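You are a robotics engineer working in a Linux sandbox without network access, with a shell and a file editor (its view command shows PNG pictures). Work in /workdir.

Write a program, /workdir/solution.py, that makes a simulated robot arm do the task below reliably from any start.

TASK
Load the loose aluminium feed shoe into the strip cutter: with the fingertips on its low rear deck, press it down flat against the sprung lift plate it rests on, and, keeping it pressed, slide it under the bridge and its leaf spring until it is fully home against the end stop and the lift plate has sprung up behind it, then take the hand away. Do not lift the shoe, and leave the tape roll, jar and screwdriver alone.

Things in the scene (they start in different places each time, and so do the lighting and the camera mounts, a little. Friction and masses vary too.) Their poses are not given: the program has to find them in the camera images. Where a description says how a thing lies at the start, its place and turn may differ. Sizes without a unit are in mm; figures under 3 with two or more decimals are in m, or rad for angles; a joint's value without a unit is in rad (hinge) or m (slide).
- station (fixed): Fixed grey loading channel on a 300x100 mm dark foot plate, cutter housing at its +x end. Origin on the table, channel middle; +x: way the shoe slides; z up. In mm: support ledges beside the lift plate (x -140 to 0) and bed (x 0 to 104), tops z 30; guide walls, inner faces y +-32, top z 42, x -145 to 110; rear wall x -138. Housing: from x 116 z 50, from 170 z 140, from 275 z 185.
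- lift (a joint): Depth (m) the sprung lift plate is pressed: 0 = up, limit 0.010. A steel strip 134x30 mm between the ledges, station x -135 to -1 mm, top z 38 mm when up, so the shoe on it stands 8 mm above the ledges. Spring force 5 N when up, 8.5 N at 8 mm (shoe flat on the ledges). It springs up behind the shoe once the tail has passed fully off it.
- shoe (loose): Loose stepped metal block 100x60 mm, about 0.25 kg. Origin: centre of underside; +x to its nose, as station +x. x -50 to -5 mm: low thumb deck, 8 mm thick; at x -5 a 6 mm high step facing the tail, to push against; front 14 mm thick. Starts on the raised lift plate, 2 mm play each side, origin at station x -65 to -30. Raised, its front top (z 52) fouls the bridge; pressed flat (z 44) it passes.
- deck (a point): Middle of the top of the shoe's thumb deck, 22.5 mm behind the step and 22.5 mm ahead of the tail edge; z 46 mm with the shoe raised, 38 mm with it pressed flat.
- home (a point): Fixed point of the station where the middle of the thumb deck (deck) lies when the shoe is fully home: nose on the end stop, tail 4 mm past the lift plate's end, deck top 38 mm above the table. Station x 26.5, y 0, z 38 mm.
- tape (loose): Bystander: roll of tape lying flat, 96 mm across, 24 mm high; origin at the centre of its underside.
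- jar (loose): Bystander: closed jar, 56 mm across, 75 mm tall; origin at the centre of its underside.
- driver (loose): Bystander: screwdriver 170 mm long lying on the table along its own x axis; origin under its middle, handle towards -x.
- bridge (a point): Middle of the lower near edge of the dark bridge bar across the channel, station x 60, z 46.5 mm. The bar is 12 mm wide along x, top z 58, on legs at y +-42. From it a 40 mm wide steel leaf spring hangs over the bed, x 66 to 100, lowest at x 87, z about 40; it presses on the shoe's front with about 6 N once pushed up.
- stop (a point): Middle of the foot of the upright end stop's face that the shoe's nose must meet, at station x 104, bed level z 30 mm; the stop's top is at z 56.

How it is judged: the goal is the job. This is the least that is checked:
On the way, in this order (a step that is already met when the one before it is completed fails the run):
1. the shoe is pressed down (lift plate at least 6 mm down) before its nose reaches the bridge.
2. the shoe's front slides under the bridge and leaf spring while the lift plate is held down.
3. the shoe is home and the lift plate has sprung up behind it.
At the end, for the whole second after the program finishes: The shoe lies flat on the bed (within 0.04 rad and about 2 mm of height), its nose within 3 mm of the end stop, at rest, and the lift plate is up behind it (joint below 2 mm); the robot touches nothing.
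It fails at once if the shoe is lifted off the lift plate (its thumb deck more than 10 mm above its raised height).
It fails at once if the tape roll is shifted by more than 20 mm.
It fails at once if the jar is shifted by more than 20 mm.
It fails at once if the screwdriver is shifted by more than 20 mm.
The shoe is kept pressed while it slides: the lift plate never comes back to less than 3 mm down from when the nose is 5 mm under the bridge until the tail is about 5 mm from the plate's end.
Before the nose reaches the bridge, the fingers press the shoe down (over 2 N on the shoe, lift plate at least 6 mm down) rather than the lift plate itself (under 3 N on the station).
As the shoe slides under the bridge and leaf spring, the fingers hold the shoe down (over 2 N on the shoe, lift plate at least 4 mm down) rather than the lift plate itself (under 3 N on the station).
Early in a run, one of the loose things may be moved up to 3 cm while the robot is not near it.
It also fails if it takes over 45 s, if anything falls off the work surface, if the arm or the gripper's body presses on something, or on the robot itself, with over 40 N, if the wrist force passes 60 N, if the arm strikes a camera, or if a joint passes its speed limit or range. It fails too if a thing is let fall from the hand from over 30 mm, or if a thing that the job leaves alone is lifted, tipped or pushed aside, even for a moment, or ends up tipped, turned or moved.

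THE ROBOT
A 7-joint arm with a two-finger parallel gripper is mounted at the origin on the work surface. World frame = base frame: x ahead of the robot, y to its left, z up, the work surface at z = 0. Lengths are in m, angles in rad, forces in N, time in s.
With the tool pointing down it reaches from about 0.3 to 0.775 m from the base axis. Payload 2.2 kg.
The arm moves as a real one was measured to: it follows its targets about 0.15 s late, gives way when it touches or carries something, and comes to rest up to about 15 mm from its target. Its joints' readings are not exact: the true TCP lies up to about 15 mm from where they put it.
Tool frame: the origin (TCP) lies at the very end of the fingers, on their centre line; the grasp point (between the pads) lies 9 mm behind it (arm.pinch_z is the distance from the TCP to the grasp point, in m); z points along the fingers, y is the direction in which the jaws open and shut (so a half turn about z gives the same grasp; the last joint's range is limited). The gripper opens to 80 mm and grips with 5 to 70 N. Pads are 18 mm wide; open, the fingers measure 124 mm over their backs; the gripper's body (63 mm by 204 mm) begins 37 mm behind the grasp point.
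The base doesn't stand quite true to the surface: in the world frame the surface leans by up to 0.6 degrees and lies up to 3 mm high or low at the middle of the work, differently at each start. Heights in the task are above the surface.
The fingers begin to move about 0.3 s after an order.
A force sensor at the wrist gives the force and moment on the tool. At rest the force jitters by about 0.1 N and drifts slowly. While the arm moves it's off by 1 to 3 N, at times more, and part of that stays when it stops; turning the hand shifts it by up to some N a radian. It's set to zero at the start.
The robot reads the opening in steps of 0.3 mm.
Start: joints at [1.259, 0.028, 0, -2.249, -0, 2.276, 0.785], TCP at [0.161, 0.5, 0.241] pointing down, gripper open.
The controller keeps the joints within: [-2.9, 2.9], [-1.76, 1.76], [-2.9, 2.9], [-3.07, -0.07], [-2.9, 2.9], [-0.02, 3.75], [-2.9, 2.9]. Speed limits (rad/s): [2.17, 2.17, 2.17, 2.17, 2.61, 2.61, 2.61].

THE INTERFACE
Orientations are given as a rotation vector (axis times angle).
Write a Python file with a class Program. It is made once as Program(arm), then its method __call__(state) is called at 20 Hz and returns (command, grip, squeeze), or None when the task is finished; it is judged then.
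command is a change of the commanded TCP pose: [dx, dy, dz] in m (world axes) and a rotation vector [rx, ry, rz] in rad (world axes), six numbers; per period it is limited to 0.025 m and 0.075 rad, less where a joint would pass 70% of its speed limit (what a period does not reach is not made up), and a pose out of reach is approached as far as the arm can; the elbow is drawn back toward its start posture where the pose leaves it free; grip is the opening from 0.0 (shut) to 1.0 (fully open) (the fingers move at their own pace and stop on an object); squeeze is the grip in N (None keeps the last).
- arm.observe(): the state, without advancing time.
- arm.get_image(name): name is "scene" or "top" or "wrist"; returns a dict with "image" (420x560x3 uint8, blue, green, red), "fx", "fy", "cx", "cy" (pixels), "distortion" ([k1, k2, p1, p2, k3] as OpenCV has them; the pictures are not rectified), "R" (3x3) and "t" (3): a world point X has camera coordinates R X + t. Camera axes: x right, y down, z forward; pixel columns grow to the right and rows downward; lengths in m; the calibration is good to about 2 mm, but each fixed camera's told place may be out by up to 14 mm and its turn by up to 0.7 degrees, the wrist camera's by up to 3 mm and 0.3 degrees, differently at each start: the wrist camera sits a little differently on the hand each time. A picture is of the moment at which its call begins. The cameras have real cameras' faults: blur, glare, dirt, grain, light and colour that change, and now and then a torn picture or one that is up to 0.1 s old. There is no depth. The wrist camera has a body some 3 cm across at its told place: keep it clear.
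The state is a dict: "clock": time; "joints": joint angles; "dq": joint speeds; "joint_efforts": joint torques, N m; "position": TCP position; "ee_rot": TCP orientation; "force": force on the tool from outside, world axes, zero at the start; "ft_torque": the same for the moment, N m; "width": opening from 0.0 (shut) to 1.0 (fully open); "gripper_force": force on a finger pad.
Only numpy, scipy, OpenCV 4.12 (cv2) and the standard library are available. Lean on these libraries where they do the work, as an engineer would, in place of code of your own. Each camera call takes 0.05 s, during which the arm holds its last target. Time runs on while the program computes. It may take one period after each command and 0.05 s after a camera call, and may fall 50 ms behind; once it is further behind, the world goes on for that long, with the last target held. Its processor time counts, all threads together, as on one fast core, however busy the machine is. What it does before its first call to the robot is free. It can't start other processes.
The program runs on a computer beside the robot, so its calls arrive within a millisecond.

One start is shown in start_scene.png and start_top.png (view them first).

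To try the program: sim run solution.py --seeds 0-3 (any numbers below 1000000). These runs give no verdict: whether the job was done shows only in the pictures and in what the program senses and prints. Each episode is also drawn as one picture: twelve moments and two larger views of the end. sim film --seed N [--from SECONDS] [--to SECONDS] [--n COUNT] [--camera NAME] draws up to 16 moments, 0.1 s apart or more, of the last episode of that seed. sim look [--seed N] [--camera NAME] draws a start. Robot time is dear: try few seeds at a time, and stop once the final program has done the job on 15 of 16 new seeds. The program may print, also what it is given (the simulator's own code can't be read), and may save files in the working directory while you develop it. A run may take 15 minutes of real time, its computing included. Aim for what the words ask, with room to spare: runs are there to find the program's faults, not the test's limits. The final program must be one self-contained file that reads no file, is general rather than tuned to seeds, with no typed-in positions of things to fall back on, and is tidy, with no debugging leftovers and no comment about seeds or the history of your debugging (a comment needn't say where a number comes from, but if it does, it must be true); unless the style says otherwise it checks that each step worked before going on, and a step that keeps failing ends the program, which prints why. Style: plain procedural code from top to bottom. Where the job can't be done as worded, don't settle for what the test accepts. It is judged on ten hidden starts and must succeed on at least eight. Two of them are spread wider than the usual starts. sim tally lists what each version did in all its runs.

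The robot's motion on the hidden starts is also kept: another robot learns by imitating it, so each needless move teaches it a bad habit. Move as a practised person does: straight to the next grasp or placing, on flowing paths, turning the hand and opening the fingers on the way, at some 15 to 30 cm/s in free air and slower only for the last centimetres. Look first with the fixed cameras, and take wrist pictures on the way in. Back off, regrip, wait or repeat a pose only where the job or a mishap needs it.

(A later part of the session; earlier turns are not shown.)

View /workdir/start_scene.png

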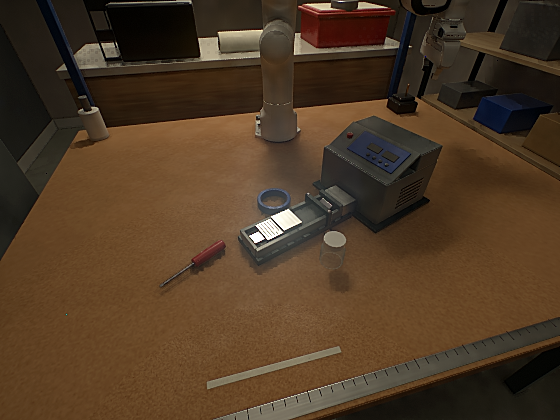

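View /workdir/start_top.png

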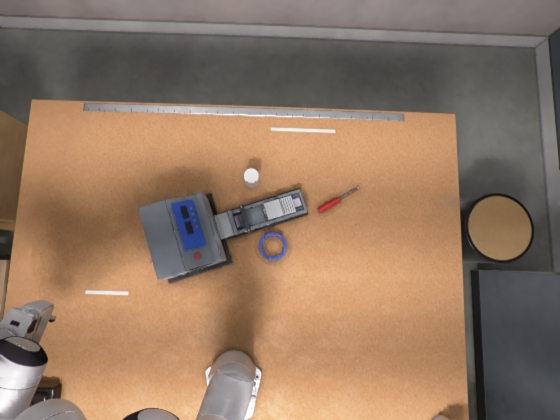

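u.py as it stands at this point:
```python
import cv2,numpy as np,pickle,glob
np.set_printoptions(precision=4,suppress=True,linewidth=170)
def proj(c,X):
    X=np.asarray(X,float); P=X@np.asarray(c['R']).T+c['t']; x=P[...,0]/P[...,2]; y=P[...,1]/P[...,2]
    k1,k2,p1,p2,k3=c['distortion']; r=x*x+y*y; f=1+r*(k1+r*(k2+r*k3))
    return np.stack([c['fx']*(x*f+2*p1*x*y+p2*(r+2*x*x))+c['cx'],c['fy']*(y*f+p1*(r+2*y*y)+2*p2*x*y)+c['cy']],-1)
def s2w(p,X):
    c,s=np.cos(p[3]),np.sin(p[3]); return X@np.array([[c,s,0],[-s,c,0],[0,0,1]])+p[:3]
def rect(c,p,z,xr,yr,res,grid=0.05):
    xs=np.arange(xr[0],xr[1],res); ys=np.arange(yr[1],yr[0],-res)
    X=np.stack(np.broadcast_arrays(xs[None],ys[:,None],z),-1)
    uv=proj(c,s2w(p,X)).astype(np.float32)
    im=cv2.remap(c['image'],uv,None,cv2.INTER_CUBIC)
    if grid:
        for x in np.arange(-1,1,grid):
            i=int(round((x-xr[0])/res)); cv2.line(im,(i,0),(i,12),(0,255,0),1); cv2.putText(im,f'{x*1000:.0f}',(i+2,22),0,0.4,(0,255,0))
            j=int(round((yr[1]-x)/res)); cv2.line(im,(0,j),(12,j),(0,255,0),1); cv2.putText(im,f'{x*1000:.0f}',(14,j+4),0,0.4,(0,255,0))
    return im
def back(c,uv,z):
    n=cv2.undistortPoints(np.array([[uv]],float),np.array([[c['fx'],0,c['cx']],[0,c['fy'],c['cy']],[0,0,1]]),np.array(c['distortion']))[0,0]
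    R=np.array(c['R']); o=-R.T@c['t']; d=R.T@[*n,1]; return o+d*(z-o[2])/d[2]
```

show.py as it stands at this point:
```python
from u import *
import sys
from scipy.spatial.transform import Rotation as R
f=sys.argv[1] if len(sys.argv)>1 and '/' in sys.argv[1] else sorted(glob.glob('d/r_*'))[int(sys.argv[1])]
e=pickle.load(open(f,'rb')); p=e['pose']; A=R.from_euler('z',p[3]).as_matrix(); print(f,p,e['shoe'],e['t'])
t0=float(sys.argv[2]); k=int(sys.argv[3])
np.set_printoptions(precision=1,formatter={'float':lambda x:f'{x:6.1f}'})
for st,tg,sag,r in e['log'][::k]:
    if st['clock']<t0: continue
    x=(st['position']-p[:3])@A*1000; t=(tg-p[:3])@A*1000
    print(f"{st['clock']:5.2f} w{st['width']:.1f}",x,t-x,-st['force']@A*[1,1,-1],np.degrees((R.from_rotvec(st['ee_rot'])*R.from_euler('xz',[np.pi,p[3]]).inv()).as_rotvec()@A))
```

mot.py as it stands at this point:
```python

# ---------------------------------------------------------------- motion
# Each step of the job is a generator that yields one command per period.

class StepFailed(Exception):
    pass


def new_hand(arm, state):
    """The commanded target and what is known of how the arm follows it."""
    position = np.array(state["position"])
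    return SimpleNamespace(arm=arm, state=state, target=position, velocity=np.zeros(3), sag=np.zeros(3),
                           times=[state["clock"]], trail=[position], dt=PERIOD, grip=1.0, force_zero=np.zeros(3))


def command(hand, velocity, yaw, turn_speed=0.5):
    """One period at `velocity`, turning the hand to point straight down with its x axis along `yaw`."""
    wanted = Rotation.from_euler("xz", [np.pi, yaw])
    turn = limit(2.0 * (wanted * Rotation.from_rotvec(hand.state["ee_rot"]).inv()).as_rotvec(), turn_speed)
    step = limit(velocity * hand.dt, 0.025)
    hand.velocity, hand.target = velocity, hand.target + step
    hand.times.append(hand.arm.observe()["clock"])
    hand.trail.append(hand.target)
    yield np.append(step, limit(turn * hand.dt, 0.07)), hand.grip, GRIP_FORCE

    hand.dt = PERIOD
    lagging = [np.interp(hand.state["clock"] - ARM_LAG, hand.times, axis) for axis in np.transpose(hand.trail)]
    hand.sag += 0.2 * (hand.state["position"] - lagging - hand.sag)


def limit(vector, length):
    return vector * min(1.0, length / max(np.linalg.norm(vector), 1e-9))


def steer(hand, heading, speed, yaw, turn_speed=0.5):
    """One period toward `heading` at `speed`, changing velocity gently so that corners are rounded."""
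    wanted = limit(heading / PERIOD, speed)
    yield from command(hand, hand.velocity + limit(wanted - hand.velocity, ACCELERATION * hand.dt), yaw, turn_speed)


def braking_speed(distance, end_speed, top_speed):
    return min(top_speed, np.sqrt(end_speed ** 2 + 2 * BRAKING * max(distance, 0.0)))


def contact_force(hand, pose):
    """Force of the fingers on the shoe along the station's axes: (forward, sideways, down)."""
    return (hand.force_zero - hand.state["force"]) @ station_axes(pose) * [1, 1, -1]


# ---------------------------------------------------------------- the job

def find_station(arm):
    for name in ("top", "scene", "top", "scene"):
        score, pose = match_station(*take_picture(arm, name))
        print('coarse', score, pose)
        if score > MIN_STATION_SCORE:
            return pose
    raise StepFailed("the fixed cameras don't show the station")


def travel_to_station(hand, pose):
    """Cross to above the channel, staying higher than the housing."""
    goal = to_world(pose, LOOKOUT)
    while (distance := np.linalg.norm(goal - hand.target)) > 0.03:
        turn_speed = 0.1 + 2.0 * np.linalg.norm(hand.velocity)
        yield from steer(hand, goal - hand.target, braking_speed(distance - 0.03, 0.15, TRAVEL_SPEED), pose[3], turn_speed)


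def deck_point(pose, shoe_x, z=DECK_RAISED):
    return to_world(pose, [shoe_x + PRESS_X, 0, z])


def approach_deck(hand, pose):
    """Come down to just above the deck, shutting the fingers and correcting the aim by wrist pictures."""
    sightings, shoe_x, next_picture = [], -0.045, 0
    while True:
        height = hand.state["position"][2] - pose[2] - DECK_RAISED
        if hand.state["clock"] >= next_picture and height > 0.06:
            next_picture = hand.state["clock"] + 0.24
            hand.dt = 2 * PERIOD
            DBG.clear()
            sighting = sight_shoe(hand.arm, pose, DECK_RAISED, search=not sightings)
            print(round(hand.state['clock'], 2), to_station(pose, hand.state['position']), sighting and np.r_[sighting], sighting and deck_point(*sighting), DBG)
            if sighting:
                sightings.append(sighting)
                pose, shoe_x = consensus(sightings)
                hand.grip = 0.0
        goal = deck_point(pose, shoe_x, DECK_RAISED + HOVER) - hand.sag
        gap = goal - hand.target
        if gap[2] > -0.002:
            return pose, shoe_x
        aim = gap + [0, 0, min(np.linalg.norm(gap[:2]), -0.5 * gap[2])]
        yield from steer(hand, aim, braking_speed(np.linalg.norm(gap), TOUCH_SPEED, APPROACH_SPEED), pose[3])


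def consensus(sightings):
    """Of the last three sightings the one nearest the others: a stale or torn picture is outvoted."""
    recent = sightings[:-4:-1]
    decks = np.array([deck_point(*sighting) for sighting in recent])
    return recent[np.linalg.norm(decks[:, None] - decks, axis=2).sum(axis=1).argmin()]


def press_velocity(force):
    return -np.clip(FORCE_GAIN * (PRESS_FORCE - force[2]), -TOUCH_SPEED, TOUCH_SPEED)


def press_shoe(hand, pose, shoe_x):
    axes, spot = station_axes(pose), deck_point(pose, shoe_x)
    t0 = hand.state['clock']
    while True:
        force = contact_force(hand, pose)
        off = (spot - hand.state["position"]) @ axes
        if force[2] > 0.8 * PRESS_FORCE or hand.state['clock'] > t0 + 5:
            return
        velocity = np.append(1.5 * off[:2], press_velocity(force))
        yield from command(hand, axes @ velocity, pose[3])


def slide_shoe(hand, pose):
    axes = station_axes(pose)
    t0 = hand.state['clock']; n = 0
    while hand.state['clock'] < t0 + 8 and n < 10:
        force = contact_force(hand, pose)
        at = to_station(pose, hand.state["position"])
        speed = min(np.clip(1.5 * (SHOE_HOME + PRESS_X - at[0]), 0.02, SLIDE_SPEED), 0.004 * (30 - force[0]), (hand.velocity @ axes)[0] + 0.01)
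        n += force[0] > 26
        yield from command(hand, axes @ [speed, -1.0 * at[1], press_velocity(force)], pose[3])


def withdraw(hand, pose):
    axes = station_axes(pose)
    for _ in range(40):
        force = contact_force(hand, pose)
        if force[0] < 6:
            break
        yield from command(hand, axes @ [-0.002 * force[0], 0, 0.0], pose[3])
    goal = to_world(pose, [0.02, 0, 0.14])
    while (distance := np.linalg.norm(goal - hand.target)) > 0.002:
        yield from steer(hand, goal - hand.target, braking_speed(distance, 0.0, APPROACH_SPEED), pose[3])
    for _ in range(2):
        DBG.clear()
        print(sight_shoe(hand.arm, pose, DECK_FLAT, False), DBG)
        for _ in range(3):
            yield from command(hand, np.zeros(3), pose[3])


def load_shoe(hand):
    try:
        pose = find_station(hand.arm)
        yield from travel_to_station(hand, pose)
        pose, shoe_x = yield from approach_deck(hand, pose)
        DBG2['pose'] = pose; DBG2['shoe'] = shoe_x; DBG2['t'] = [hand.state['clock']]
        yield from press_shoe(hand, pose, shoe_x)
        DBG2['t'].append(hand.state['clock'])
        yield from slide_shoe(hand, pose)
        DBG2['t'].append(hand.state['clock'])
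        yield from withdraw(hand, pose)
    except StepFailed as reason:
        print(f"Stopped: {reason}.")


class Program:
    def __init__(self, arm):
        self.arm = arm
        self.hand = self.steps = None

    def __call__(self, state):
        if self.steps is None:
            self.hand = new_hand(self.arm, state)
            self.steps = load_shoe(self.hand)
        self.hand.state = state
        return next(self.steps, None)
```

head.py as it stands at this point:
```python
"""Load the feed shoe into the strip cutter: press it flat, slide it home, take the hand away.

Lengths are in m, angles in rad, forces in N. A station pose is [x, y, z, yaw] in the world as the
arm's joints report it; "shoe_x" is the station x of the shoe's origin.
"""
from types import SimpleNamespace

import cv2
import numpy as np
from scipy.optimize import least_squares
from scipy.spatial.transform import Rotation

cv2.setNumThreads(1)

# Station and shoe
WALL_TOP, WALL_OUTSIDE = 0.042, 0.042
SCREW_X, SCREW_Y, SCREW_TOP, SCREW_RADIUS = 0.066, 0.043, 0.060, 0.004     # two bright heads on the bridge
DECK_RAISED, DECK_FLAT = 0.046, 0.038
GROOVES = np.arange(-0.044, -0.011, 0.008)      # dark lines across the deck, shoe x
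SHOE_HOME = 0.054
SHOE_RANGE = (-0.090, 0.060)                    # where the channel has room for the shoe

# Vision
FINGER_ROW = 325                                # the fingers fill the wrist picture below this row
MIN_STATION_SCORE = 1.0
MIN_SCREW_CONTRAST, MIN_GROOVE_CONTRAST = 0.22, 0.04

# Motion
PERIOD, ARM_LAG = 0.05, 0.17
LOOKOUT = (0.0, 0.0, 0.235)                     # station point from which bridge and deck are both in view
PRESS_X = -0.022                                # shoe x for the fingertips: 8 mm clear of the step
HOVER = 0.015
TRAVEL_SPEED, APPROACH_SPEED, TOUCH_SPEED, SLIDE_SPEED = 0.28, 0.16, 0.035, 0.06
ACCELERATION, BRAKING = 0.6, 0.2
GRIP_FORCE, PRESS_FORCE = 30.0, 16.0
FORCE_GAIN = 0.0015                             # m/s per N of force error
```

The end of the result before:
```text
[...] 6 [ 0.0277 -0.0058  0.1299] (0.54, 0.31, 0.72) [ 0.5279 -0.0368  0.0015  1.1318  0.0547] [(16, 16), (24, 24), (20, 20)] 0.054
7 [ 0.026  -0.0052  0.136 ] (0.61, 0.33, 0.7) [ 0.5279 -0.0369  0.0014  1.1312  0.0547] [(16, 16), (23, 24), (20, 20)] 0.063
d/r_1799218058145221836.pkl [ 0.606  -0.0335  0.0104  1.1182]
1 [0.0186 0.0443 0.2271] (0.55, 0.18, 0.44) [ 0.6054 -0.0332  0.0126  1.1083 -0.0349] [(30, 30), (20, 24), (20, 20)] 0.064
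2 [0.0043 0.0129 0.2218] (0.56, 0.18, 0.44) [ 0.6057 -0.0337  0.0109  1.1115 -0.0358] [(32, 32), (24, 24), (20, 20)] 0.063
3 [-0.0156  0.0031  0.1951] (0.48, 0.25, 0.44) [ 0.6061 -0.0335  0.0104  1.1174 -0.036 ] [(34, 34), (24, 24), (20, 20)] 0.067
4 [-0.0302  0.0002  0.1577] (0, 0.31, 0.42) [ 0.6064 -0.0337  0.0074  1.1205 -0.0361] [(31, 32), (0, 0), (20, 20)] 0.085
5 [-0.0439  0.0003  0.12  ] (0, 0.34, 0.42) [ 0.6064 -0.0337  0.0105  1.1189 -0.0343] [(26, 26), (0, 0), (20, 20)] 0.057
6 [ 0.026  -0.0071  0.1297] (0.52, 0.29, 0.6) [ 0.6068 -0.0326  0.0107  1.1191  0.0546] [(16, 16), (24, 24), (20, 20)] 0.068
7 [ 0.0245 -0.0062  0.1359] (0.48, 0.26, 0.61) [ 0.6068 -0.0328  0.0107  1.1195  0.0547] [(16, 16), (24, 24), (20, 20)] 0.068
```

```bash
cd /workdir; python3 - <<'E'
h=open('head.py').read()
h=h[:h.index('# Motion')]+'''# Motion
PERIOD, ARM_LAG = 0.05, 0.17                    # s
LOOKOUTS = [(0.0, 0.0, 0.235), (-0.01, 0.0, 0.29), (0.01, 0.04, 0.25)]      # station points that overlook the channel
PRESS_X = -0.022                                # shoe x for the fingertips: on the deck, clear of the step
HOVER = 0.010                                   # height above the deck at which force takes over from sight
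TRAVEL_SPEED, APPROACH_SPEED, SLIDE_SPEED, TOUCH_SPEED = 0.28, 0.18, 0.07, 0.035
ACCELERATION, BRAKING = 0.6, 0.2
GRIP_FORCE, PRESS_FORCE, FLAT_FORCE, JAM_FORCE = 30.0, 20.0, 13.0, 30.0
FORCE_GAIN = 0.0018                             # m/s per N of force error
ATTEMPTS = 3
'''
open('head.py','w').write(h)
s=open('mot.py').read()
s=s[:s.index('# ---------------------------------------------------------------- the job')]+'''def pressing_speed(force):
    """Upward speed that brings the downward force to PRESS_FORCE."""
    return np.clip(FORCE_GAIN * (force[2] - PRESS_FORCE), -TOUCH_SPEED, TOUCH_SPEED)


# ---------------------------------------------------------------- the job

def deck_height(shoe_x):
    """The shoe stands on the raised lift plate until its nose is under the bridge."""
    return DECK_RAISED if shoe_x < SHOE_AT_BRIDGE + 0.003 else DECK_FLAT


def press_point(pose, shoe_x):
    return to_world(pose, [shoe_x + PRESS_X, 0, deck_height(shoe_x)])


def look(hand, pose, shoe_x, pose_is_close):
    hand.dt += PERIOD       # the next step makes up for the period that the picture takes
    DBG.clear()
    sighting = sight_shoe(hand.arm, pose, deck_height(shoe_x), pose_is_close)
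    print(round(hand.state['clock'], 2), to_station(pose, hand.state['position']), sighting and np.r_[sighting], sighting and press_point(*sighting), DBG.get('lock'), list(DBG.get('fit', {}).values())) #DBG
    return sighting


def find_station(arm):
    for name in ("top", "top", "scene", "scene"):
        score, pose = match_station(*take_picture(arm, name))
        print('coarse', score, pose) #DBG
        if score > MIN_STATION_SCORE:
            return pose
    raise StepFailed("the fixed cameras don't show the station")


def travel_to_station(hand, pose):
    """Cross to above the channel, higher than the housing, turning the hand on the way."""
    goal = to_world(pose, LOOKOUTS[0])
    while (distance := np.linalg.norm(goal - hand.target)) > 0.04:
        speed = braking_speed(distance - 0.04, 0.16, TRAVEL_SPEED)
        yield from steer(hand, goal - hand.target, speed, pose[3], 0.1 + 2 * np.linalg.norm(hand.velocity))


def approach_deck(hand, pose, shoe_x):
    """Come down to just above the deck, shutting the fingers and correcting the aim by wrist pictures.

    A picture may be stale or torn, so the hand only goes all the way down once two of them agree.
    """
    seen_at, confirmed, pictures, next_picture, free_forces = [], False, 0, 0.0, []
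    while True:
        height = hand.state["position"][2] - press_point(pose, shoe_x)[2]
        if hand.state["clock"] >= next_picture and (height > 0.06 or not confirmed):
            if pictures >= 5 * len(LOOKOUTS) and not confirmed:
                raise StepFailed("the wrist camera doesn't show the shoe")
            pictures, next_picture = pictures + 1, hand.state["clock"] + 0.24
            if sighting := look(hand, pose, shoe_x, pose_is_close=bool(seen_at)):
                agrees = any(np.linalg.norm(press_point(*sighting) - point) < 0.005 for point in seen_at[-2:])
                if agrees or not confirmed:
                    pose, shoe_x = sighting
                confirmed, hand.grip = confirmed or agrees, 0.0
                seen_at.append(press_point(*sighting))

        if confirmed or (seen_at and pictures < 4):
            clearance = HOVER if hand.state["width"] < 0.4 else 3 * HOVER
            gap = press_point(pose, shoe_x) + [0, 0, clearance] - hand.sag - hand.target
            if gap[2] > -0.002 and clearance == HOVER:
                hand.force_zero = np.median(free_forces[-10:], axis=0)
                return pose, shoe_x
            heading = gap + [0, 0, min(np.linalg.norm(gap[:2]), abs(gap[2]) / 2)]     # line up before arriving
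            speed = min(APPROACH_SPEED, TOUCH_SPEED + 2.2 * np.linalg.norm(gap))
        else:
            heading = to_world(pose, LOOKOUTS[pictures // 5 % len(LOOKOUTS)]) - hand.target
            speed = braking_speed(np.linalg.norm(heading), 0.0, APPROACH_SPEED)
        free_forces.append(hand.state["force"])
        if np.linalg.norm(hand.state["force"]) > PRESS_FORCE:
            raise StepFailed("the hand met something on its way to the deck")
        yield from steer(hand, heading, speed, pose[3])


def press_shoe(hand, pose, shoe_x):
    """Press the deck until the force shows that the shoe lies on the ledges."""
    deadline = hand.state["clock"] + 4.0
    while True:
        force, at = contact_force(hand, pose), to_station(pose, hand.state["position"])
        if at[2] < DECK_FLAT - 0.007:
            raise StepFailed("the fingers missed the deck")
        if force[2] > FLAT_FORCE and at[2] < DECK_FLAT + 0.006:
            print('flat', at, force, hand.force_zero) #DBG
            return
        if hand.state["clock"] > deadline:
            raise StepFailed("the shoe didn't go down flat")
        velocity = [1.5 * (shoe_x + PRESS_X - at[0]), -1.5 * at[1], pressing_speed(force)]
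        yield from command(hand, station_axes(pose) @ velocity, pose[3])


def slide_shoe(hand, pose):
    """Keep pressing and push along the channel until the end stop brings the shoe to a halt."""
    deadline, speed, progress = hand.state["clock"] + 6.0, 0.0, []
    while True:
        force, at = contact_force(hand, pose), to_station(pose, hand.state["position"])
        progress.append(at[0])
        to_go = SHOE_HOME + PRESS_X - at[0]
        halted = len(progress) > 8 and progress[-1] - progress[-5] < 0.001 and force[0] > 8.0
        if halted and to_go < 0.007:
            print('home', at, force) #DBG
            return
        if force[0] > JAM_FORCE or hand.state["clock"] > deadline:
            raise StepFailed(f"the shoe jammed about {1000 * to_go:.0f} mm short of the end stop")
        if to_go < -0.022:
            raise StepFailed("the fingers slid on without the shoe")
        speed = min(speed + 0.3 * PERIOD, np.clip(3.0 * to_go, TOUCH_SPEED, SLIDE_SPEED))
        sideways = -at[1] - 0.0006 * force[1]       # follow the channel's middle, yielding to its walls
        yield from command(hand, station_axes(pose) @ [speed, sideways, pressing_speed(force)], pose[3])


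def withdraw(hand, pose):
    """Ease off push and press together, so that the shoe isn't dragged, and rise clear."""
    relaxed = hand.state["position"] - hand.sag_when_free
    while np.linalg.norm(relaxed - hand.target) > 0.006:
        yield from steer(hand, relaxed - hand.target, 0.08, pose[3])
    clear = to_world(pose, [to_station(pose, relaxed)[0] - 0.012, 0, 0.14])
    while (distance := np.linalg.norm(clear - hand.target)) > 0.002:
        yield from steer(hand, clear - hand.target, braking_speed(distance, 0.0, APPROACH_SPEED), pose[3])


def read_shoe(hand, pose, shoe_x):
    """shoe_x by wrist picture, or None. Any reading but "home" must be seen twice."""
    readings = []
    for _ in range(5):
        if sighting := look(hand, pose, shoe_x, pose_is_close=False):
            readings.append(sighting[1])
            if is_home(readings[-1]) or len(readings) == 2:
                return readings[-1]
        for _ in range(2):
            yield from command(hand, np.zeros(3), pose[3])
    return None


def is_home(shoe_x):
    """The nose is on the end stop, which also puts the tail clear of the lift plate."""
    return abs(shoe_x - SHOE_HOME) < 0.002


def load_shoe(hand):
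    try:
        pose, shoe_x = find_station(hand.arm), np.mean(SHOE_RANGE)
        yield from travel_to_station(hand, pose)
        for _ in range(ATTEMPTS):
            pose, shoe_x = yield from approach_deck(hand, pose, shoe_x)
            hand.sag_when_free = hand.sag * [1, 1, 0]
            DBG2.update(pose=pose, shoe=shoe_x, t=[hand.state['clock']]) #DBG
            try:
                yield from press_shoe(hand, pose, shoe_x)
                DBG2['t'].append(hand.state['clock']) #DBG
                yield from slide_shoe(hand, pose)
                trouble = None
            except StepFailed as reason:
                trouble = str(reason)
            DBG2['t'].append(hand.state['clock']) #DBG
            shoe_x = to_station(pose, hand.state["position"])[0] - PRESS_X
            yield from withdraw(hand, pose)
            reading = yield from read_shoe(hand, pose, shoe_x)
            if reading is not None and is_home(reading):
                print("The shoe is home.")
                return
            if reading is None and trouble is None:
                print("The shoe was felt to reach the end stop, but no picture confirms it.")
                return
            if reading is not None:
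                shoe_x = reading
            trouble = trouble or f"the shoe lies {1000 * (SHOE_HOME - shoe_x):.0f} mm short of the end stop"
            print(f"Attempt failed: {trouble}.")
        raise StepFailed(f"{ATTEMPTS} attempts failed")
    except StepFailed as reason:
        print(f"Stopped: {reason}.")


'''+s[s.index('class Program'):]
s=s.replace("force_zero=np.zeros(3))","force_zero=np.zeros(3),\n                           sag_when_free=np.zeros(3))")
open('mot.py','w').write(s)
h=open('head.py').read().replace('SHOE_HOME = 0.054','SHOE_AT_BRIDGE, SHOE_HOME = 0.010, 0.054').replace('(-0.090, 0.060)','(-0.095, 0.062)')
open('head.py','w').write(h)
E
cat head.py vis.py mot.py tail.py > dev.py; sim run dev.py --seeds 1,6,9
```

```text
seed 1: ran (10.01 s, 0.16 s of it while the program computed)
  peaks (forces smoothed over 0.04 s; joint_speed as a share of its limit): {'wrist_N': 22.94, 'joint_speed': 0.47}
  printed:
    coarse 1.7352218627929688 [0.54   0.17   0.     2.0071]
    2.21 [0.0537 0.0305 0.2372] None None (0.48, 0.13, 0.42) [(19, 19), (18, 24), (0, 0)]
    2.46 [0.0206 0.0129 0.235 ] None None (0.5, 0.17, 0.45) [(26, 26), (24, 24), (4, 4)]
    2.71 [0.0022 0.0041 0.2348] [ 0.5502  0.1493  0.0063  1.9552 -0.054 ] [0.5787 0.0788 0.0523] (0.48, 0.23, 0.45) [(29, 29), (24, 24), (13, 13)]
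    2.96 [0.0169 0.0027 0.2253] [ 0.5503  0.149   0.0059  1.9562 -0.0543] [0.579  0.0783 0.0519] (0.44, 0.25, 0.46) [(30, 30), (24, 24), (16, 16)]
    3.21 [-0.0113  0.0077  0.2049] [ 0.5506  0.1487  0.0063  1.9581 -0.0531] [0.5789 0.0792 0.0523] (0.4, 0.23, 0.5) [(32, 32), (22, 24), (20, 20)]
    3.46 [-0.0415  0.0068  0.17  ] [ 0.551   0.1489  0.007   1.9568 -0.0521] [0.5788 0.0803 0.053 ] (0, 0.34, 0.52) [(34, 34), (0, 0), (20, 20)]
    3.71 [-0.0603  0.0045  0.1295] [ 0.5514  0.1491  0.007   1.9559 -0.0513] [0.5789 0.0812 0.053 ] (0, 0.34, 0.49) [(27, 28), (0, 0), (20, 20)]
    flat [-0.0726 -0.002   0.0372] [-1.4228 -4.1377 17.9683] [ 0.3235  0.282  -0.5565]
    home [ 0.0368 -0.0023  0.0367] [11.5754 -0.8161 19.4721]
    8.66 [ 0.0251 -0.0096  0.1281] [0.5501 0.1511 0.0064 1.9585 0.0545] [0.5379 0.1811 0.0444] (0.48, 0.32, 0.63) [(16, 16), (24, 24), (20, 20)]
    The shoe is home.
    /workdir/d/r_1799218314775072877.pkl
seed 6: ran (9.52 s, 0.17 s of it while the program computed)
  peaks (forces smoothed over 0.04 s; joint_speed as a share of its limit): {'wrist_N': 23.92, 'joint_speed': 0.31}
  printed:
    coarse 1.7236137390136719 [ 0.48   -0.05    0.      1.4835]
    2.72 [0.0447 0.0402 0.2389] [ 0.4799 -0.0551  0.0112  1.4338 -0.0289] [ 0.4729 -0.1056  0.0572] (0.43, 0.17, 0.49) [(24, 24), (20, 24), (12, 12)]
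    2.97 [0.0182 0.0208 0.2222] [ 0.4808 -0.0557  0.0089  1.4409 -0.0332] [ 0.4736 -0.1104  0.0549] (0.56, 0.24, 0.45) [(30, 30), (24, 24), (20, 20)]
    3.22 [-0.0101  0.0123  0.1962] [ 0.4809 -0.055   0.0096  1.4387 -0.0297] [ 0.4741 -0.1062  0.0556] (0.62, 0.3, 0.48) [(32, 32), (24, 24), (20, 20)]
    3.47 [-0.0329  0.0058  0.1562] [ 0.4811 -0.0551  0.0098  1.4403 -0.0287] [ 0.4745 -0.1054  0.0558] (0, 0.35, 0.46) [(30, 30), (0, 0), (20, 20)]
    3.72 [-0.0443  0.0028  0.1143] [ 0.4814 -0.0551  0.0106  1.4445 -0.0275] [ 0.4752 -0.1042  0.0566] (0, 0.37, 0.53) [(26, 26), (0, 0), (20, 20)]
    flat [-0.0496 -0.0025  0.0355] [ 0.1215 -2.1405 13.3802] [-0.3201 -0.1179 -0.4121]
    home [ 0.0357 -0.0025  0.0354] [11.7897  1.839  16.8167]
    8.17 [ 0.0255 -0.0088  0.1281] [ 0.4814 -0.0539  0.0105  1.4423  0.0547] [ 0.4855 -0.0214  0.0485] (0.54, 0.28, 0.84) [(16, 16), (24, 24), (20, 20)]
    The shoe is home.
    /workdir/d/r_1799218313761053085.pkl
seed 9: ran (18.16 s, 0.16 s of it while the program computed)
  peaks (forces smoothed over 0.04 s; joint_speed as a share of its limit): {'wrist_N': 24.77, 'joint_speed': 0.46}
  printed:
    coarse 1.8424088954925537 [0.7    0.     0.     1.8326]
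    3.06 [0.0458 0.0372 0.2366] None None (0.48, 0.16, 0.47) [(23, 23), (21, 24), (4, 4)]
    3.31 [0.0162 0.017  0.2349] [ 0.6887 -0.0153  0.0071  1.7964 -0.0399] [ 0.7026 -0.0756  0.0531] (0.27, 0.2, 0.63) [(28, 28), (24, 24), (20, 20)]
    3.56 [ 0.0104 -0.0079  0.2236] [ 0.6888 -0.0155  0.0064  1.7974 -0.0483] [ 0.7046 -0.0841  0.0524] (0.51, 0.12, 0.89) [(31, 31), (24, 24), (19, 20)]
    3.81 [-0.0173 -0.0024  0.1966] [ 0.6893 -0.0156  0.0063  1.8018 -0.0478] [ 0.7052 -0.0836  0.0523] (0.58, 0.15, 0.85) [(32, 32), (23, 24), (18, 20)]
    4.06 [-0.0434  0.0001  0.1593] [ 0.6899 -0.0155  0.0073  1.7994 -0.0466] [ 0.7054 -0.0823  0.0533] (0, 0.25, 0.9) [(32, 32), (0, 0), (19, 20)]
    4.31 [-0.0598 -0.0001  0.1176] [ 0.6904 -0.0153  0.0069  1.8024 -0.038 ] [ 0.7042 -0.0738  0.0529] (0, 0.33, 0.69) [(25, 26), (0, 0), (20, 20)]
    flat [-0.0677 -0.0009  0.0373] [-2.7691 -5.061  18.7036] [ 0.1209  0.203  -0.2813]
    home [ 0.0291 -0.0021  0.036 ] [14.956  -1.1391 18.8503]
    9.21 [ 0.0145 -0.0105  0.1284] [ 0.6895 -0.0137  0.0062  1.8043  0.046 ] [0.684  0.0096 0.0442] (0.25, 0.27, 0.77) [(18, 18), (24, 24), (20, 20)]
    9.36 [ 0.0144 -0.0094  0.1344] [ 0.6895 -0.0139  0.0061  1.8038  0.046 ] [0.6839 0.0095 0.0441] (0.26, 0.25, 0.88) [(18, 18), (24, 24), (20, 20)]
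    Attempt failed: the shoe lies 8 mm short of the end stop.
    9.36 [ 0.0144 -0.0094  0.1344] [ 0.6895 -0.0139  0.006   1.8033  0.0459] [0.684  0.0094 0.044 ] (0.26, 0.27, 0.85) [(18, 18), (24, 24), (20, 20)]
    9.61 [ 0.0142 -0.0057  0.133 ] [ 0.6894 -0.0139  0.0062  1.8044  0.0461] [0.6839 0.0096 0.0442] (0.25, 0.2, 0.92) [(18, 18), (24, 24), (20, 20)]
    9.86 [0.0215 0.0073 0.0995] [ 0.6898 -0.0138  0.007   1.8063  0.0462] [0.6842 0.0098 0.045 ] (0, 0.23, 0.86) [(12, 12), (0, 0), (20, 20)]
    flat [0.025  0.0019 0.0367] [-1.9817 -7.9973 13.5251] [-0.2745 -0.1255 -0.1391]
    home [0.0256 0.0019 0.0365] [ 8.4738 -9.3067 17.1804]
    12.96 [ 0.011  -0.0033  0.1298] [ 0.6896 -0.0139  0.0062  1.8011  0.0461] [0.6841 0.0096 0.0442] (0.23, 0.23, 0.87) [(18, 18), (24, 24), (20, 20)]
    13.11 [ 0.0105 -0.0032  0.1351] [ 0.6895 -0.0139  0.0062  1.8008  0.046 ] [0.684  0.0095 0.0442] (0.24, 0.24, 0.9) [(20, 20), (24, 24), (20, 20)]
    Attempt failed: the shoe lies 8 mm short of the end stop.
    13.11 [ 0.0105 -0.0032  0.1351] [ 0.6895 -0.014   0.0062  1.8007  0.046 ] [0.684  0.0094 0.0442] (0.24, 0.25, 0.92) [(20, 20), (24, 24), (20, 20)]
    13.36 [ 0.0117 -0.0022  0.1347] [ 0.6894 -0.014   0.0059  1.8015  0.0462] [0.6839 0.0095 0.0439] (0.24, 0.22, 0.79) [(18, 18), (24, 24), (18, 20)]
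    13.61 [0.0201 0.0057 0.1003] [ 0.6897 -0.0139  0.0072  1.8058  0.0462] [0.6841 0.0096 0.0452] (0, 0.21, 0.73) [(11, 12), (0, 0), (19, 20)]
    flat [0.0255 0.0007 0.0364] [-0.3173 -3.8812 13.1181] [-0.0861  0.0574 -0.3346]
    home [0.0262 0.0007 0.0362] [ 8.6741 -6.2138 17.8669]
    16.66 [ 0.0146 -0.004   0.1291] [ 0.6896 -0.0138  0.0062  1.802   0.0461] [0.6841 0.0096 0.0442] (0.25, 0.25, 0.81) [(18, 18), (24, 24), (20, 20)]
    16.81 [ 0.0138 -0.0034  0.1351] [ 0.6895 -0.014   0.006   1.8016  0.0541] [0.6822 0.0173 0.044 ] (0.42, 0.14, 0.78) [(18, 18), (24, 24), (20, 20)]
    The shoe is home.
    /workdir/d/r_1799218327069673934.pkl
seed 1 drawn, picture: /workdir/pics/film_10_1.png
seed 6 drawn, picture: /workdir/pics/film_10_6.png
seed 9 drawn, picture: /workdir/pics/film_10_9.png
3 run
```

```bash
cd /workdir; python3 -c "
from u import *
e=pickle.load(open('d/r_1799218327069673934.pkl','rb'));p=e['pose']
a=[np.hstack([e['pics'][i]['image'] for i in (3,5,8)])]
a.append(np.hstack([cv2.resize(rect(e['pics'][i],p,z,(x,x+.14),(-.05,.055),.00025,.01),(560,420)) for i,z,x in ((3,.046,-.11),(5,.046,-.11),(8,.038,-.03))]))
cv2.imwrite('m.png',np.vstack(a))"; python3 show.py d/r_1799218313761053085.pkl 2.5 2
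```

View /workdir/m.png

```text
d/r_1799218313761053085.pkl [ 0.4814 -0.0551  0.0106  1.4445] -0.027492588852984046 [4.1667, 4.9667, 6.8167]
 2.52 w1.0 [  80.1   69.6  229.4] [ -29.4  -32.5   -4.6] [   0.8    1.1    0.5] [  -1.0   -0.9    2.6]
 2.62 w1.0 [  62.9   56.2  228.9] [ -26.2  -29.8   -4.2] [  -0.1   -0.0    0.9] [  -1.0   -0.2    2.7]
 2.72 w1.0 [  48.0   44.0  228.3] [ -30.4  -29.8   -9.2] [  -0.3    0.6   -0.8] [  -1.0    0.3    2.8]
 2.87 w1.0 [  29.4   28.4  227.0] [ -24.2  -19.5  -17.6] [   0.1   -0.3    0.4] [  -0.8    0.5    2.7]
 2.97 w1.0 [  18.2   22.1  222.7] [ -29.7  -18.0  -33.8] [  -0.1   -0.5    0.2] [  -0.3    0.5    2.3]
 3.12 w1.0 [  -1.0   15.9  208.0] [ -20.1  -14.4  -34.1] [  -0.1    0.0    1.0] [   0.5    0.4    1.4]
 3.22 w0.9 [ -10.7   12.9  194.4] [ -21.9  -14.8  -44.7] [  -0.7    0.4    1.3] [   0.7    0.2    0.9]
 3.37 w0.7 [ -26.3    9.1  170.6] [ -12.3  -12.9  -37.7] [  -0.2   -0.6    0.3] [   0.9    0.3    0.4]
 3.47 w0.6 [ -32.8    6.6  155.2] [ -12.5  -12.7  -46.9] [  -0.0    0.0    1.0] [   0.7    0.1    0.1]
 3.62 w0.4 [ -41.2    4.5  129.5] [  -6.5  -11.5  -35.6] [   0.6   -0.4    0.3] [   0.7    0.1   -0.1]
 3.72 w0.2 [ -44.3    3.3  113.5] [  -5.2  -11.4  -39.0] [   0.1   -0.2   -0.2] [   0.5    0.0   -0.2]
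 3.87 w0.1 [ -48.2    1.9   90.6] [  -1.9  -10.5  -25.1] [   0.2   -0.1   -1.0] [   0.5    0.2   -0.2]
 3.97 w0.0 [ -48.8    0.4   78.4] [  -1.6   -9.3  -19.8] [  -0.7    0.1   -0.2] [   0.3    0.1   -0.1]
 4.07 w0.0 [ -49.2   -0.7   67.4] [  -1.3   -8.2  -14.2] [   0.2   -0.6   -0.5] [   0.3    0.2   -0.1]
 4.17 w0.0 [ -49.7   -1.7   59.2] [  -0.8   -6.9   -9.8] [  -0.3   -0.1   -0.6] [   0.3    0.2   -0.0]
 4.27 w0.0 [ -50.1   -2.5   53.7] [  -0.3   -5.8   -7.8] [  -0.2    0.0    0.2] [   0.2    0.1   -0.0]
 4.37 w0.0 [ -50.2   -2.7   50.0] [  -0.1   -5.1   -7.7] [  -0.5    0.1   -0.1] [   0.1    0.1   -0.0]
 4.47 w0.0 [ -50.0   -2.6   47.3] [  -0.2   -4.9   -8.4] [   0.1   -0.2    0.0] [   0.1   -0.1   -0.0]
 4.57 w0.0 [ -49.7   -2.4   44.5] [  -0.5   -4.7   -9.1] [   0.1   -0.1    0.3] [   0.0   -0.2   -0.1]
 4.67 w0.0 [ -49.6   -2.3   41.7] [  -0.6   -4.4   -9.4] [   0.5   -0.4    2.5] [  -0.1   -0.2   -0.1]
 4.77 w0.0 [ -49.6   -2.3   39.3] [  -0.6   -4.1  -10.1] [   0.7   -0.3    3.3] [  -0.2   -0.3   -0.2]
 4.87 w0.0 [ -49.6   -2.3   37.2] [  -0.6   -3.7  -10.8] [   0.5   -0.2    4.1] [  -0.3   -0.4   -0.2]
 4.97 w0.0 [ -49.6   -2.5   35.5] [   0.2   -3.2  -11.0] [   0.3   -2.4   13.0] [  -0.4   -0.5   -0.3]
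 5.07 w0.0 [ -49.4   -3.2   35.5] [   3.8   -2.1  -12.4] [   0.7   -2.5   13.5] [  -0.6   -0.6   -0.4]
 5.17 w0.0 [ -49.1   -3.7   35.5] [   9.9   -1.1  -13.5] [   2.2   -1.9   13.6] [  -0.7   -0.7   -0.3]
 5.27 w0.0 [ -47.3   -4.3   35.5] [  15.1   -0.0  -14.7] [   3.4   -0.9   12.8] [  -0.8   -0.6    0.3]
 5.37 w0.0 [ -43.7   -4.5   35.4] [  18.5    1.0  -14.3] [   5.6   -6.7   21.3] [  -0.8   -0.6    0.9]
 5.47 w0.0 [ -39.8   -4.5   35.4] [  21.6    1.8  -13.7] [   5.9   -6.8   22.5] [  -0.7   -0.5    1.1]
 5.57 w0.0 [ -33.4   -4.4   35.4] [  22.2    2.5  -13.3] [   6.1   -5.8   21.6] [  -0.6   -0.4    1.1]
 5.67 w0.0 [ -25.1   -4.3   35.4] [  20.9    3.2  -13.0] [   5.0   -5.6   21.1] [  -0.5   -0.3    1.0]
 5.77 w0.0 [ -16.6   -4.3   35.4] [  19.4    3.9  -12.8] [   4.7   -5.8   20.7] [  -0.5   -0.2    0.8]
 5.87 w0.0 [  -8.9   -4.2   35.4] [  18.7    4.5  -12.8] [   4.2   -4.5   19.4] [  -0.4   -0.1    0.7]
 5.97 w0.0 [  -1.8   -4.1   35.4] [  18.6    5.1  -12.8] [   4.1   -3.9   19.5] [  -0.4   -0.1    0.6]
 6.07 w0.0 [   5.2   -4.0   35.4] [  18.6    5.6  -12.9] [   4.1   -2.5   18.6] [  -0.4   -0.0    0.4]
 6.17 w0.0 [  10.9   -3.8   35.4] [  19.6    5.8  -13.2] [   7.5   -0.7   17.6] [  -0.3    0.1    0.3]
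 6.27 w0.0 [  14.6   -3.7   35.3] [  21.4    6.1  -13.4] [   7.8   -1.0   18.7] [  -0.3    0.2    0.2]
 6.37 w0.0 [  20.8   -3.4   35.3] [  19.2    6.2  -13.7] [  11.0   -0.2   17.5] [  -0.3    0.2    0.1]
 6.47 w0.0 [  28.1   -3.0   35.3] [  15.4    6.0  -14.0] [   5.3    0.3   17.5] [  -0.3    0.1    0.0]
 6.57 w0.0 [  34.6   -2.5   35.3] [  12.3    5.8  -14.3] [   5.2    0.2   18.0] [  -0.3    0.0   -0.0]
 6.67 w0.0 [  35.6   -2.5   35.4] [  14.9    5.9  -15.1] [   9.1    1.8   16.0] [  -0.3    0.1   -0.0]
 6.77 w0.0 [  35.6   -2.5   35.4] [  18.3    6.0  -15.8] [  10.6    1.6   15.9] [  -0.3    0.2   -0.0]
 6.87 w0.0 [  35.7   -2.5   35.4] [  18.1    4.5  -14.4] [  13.3    1.4   16.5] [  -0.3    0.4   -0.1]
 6.97 w0.0 [  35.8   -2.5   35.4] [  13.2    1.1  -10.6] [  14.6    1.3   16.1] [  -0.3    0.5   -0.1]
 7.07 w0.0 [  35.9   -2.7   35.5] [   7.4   -2.4   -6.5] [  10.9   -0.1   12.3] [  -0.3    0.5   -0.1]
 7.17 w0.0 [  36.6   -3.1   35.6] [   1.0   -5.8   -2.5] [   6.6   -1.0    7.3] [  -0.4    0.4   -0.1]
 7.27 w0.0 [  36.8   -3.7   35.7] [  -3.8   -7.3    5.7] [   2.2   -3.5    5.3] [  -0.3    0.3   -0.2]
 7.37 w0.0 [  36.6   -6.1   36.6] [  -6.7   -4.7   18.4] [  -0.4   -0.6   -0.1] [  -0.3    0.1   -0.3]
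 7.47 w0.0 [  33.9  -11.2   39.8] [  -5.5    2.5   32.6] [   0.3    0.1   -0.5] [  -0.3    0.1   -0.5]
 7.57 w0.0 [  30.4  -15.5   47.0] [  -3.4    8.9   41.3] [   1.0   -0.1   -1.4] [  -0.2    0.1   -0.5]
 7.67 w0.0 [  28.8  -17.5   61.2] [  -3.0   12.6   40.9] [  -0.2    0.3   -0.9] [  -0.1   -0.1   -0.3]
 7.77 w0.0 [  28.8  -18.4   80.1] [  -3.9   15.0   33.7] [   0.1    0.4    0.6] [   0.0   -0.3    0.1]
 7.87 w0.0 [  28.4  -16.8   97.8] [  -4.3   14.7   25.6] [   0.2   -0.0    1.5] [   0.2   -0.5    0.3]
 7.97 w0.0 [  27.3  -13.6  111.3] [  -3.9   12.4   19.7] [   0.6   -0.2    0.6] [   0.3   -0.5    0.5]
 8.07 w0.0 [  26.2  -10.6  121.0] [  -3.2   10.2   15.4] [   0.6   -0.5   -0.2] [   0.3   -0.5    0.5]
 8.17 w0.0 [  25.5   -8.8  128.1] [  -2.6    8.6   10.2] [  -0.1   -0.1    0.5] [   0.3   -0.4    0.4]
```

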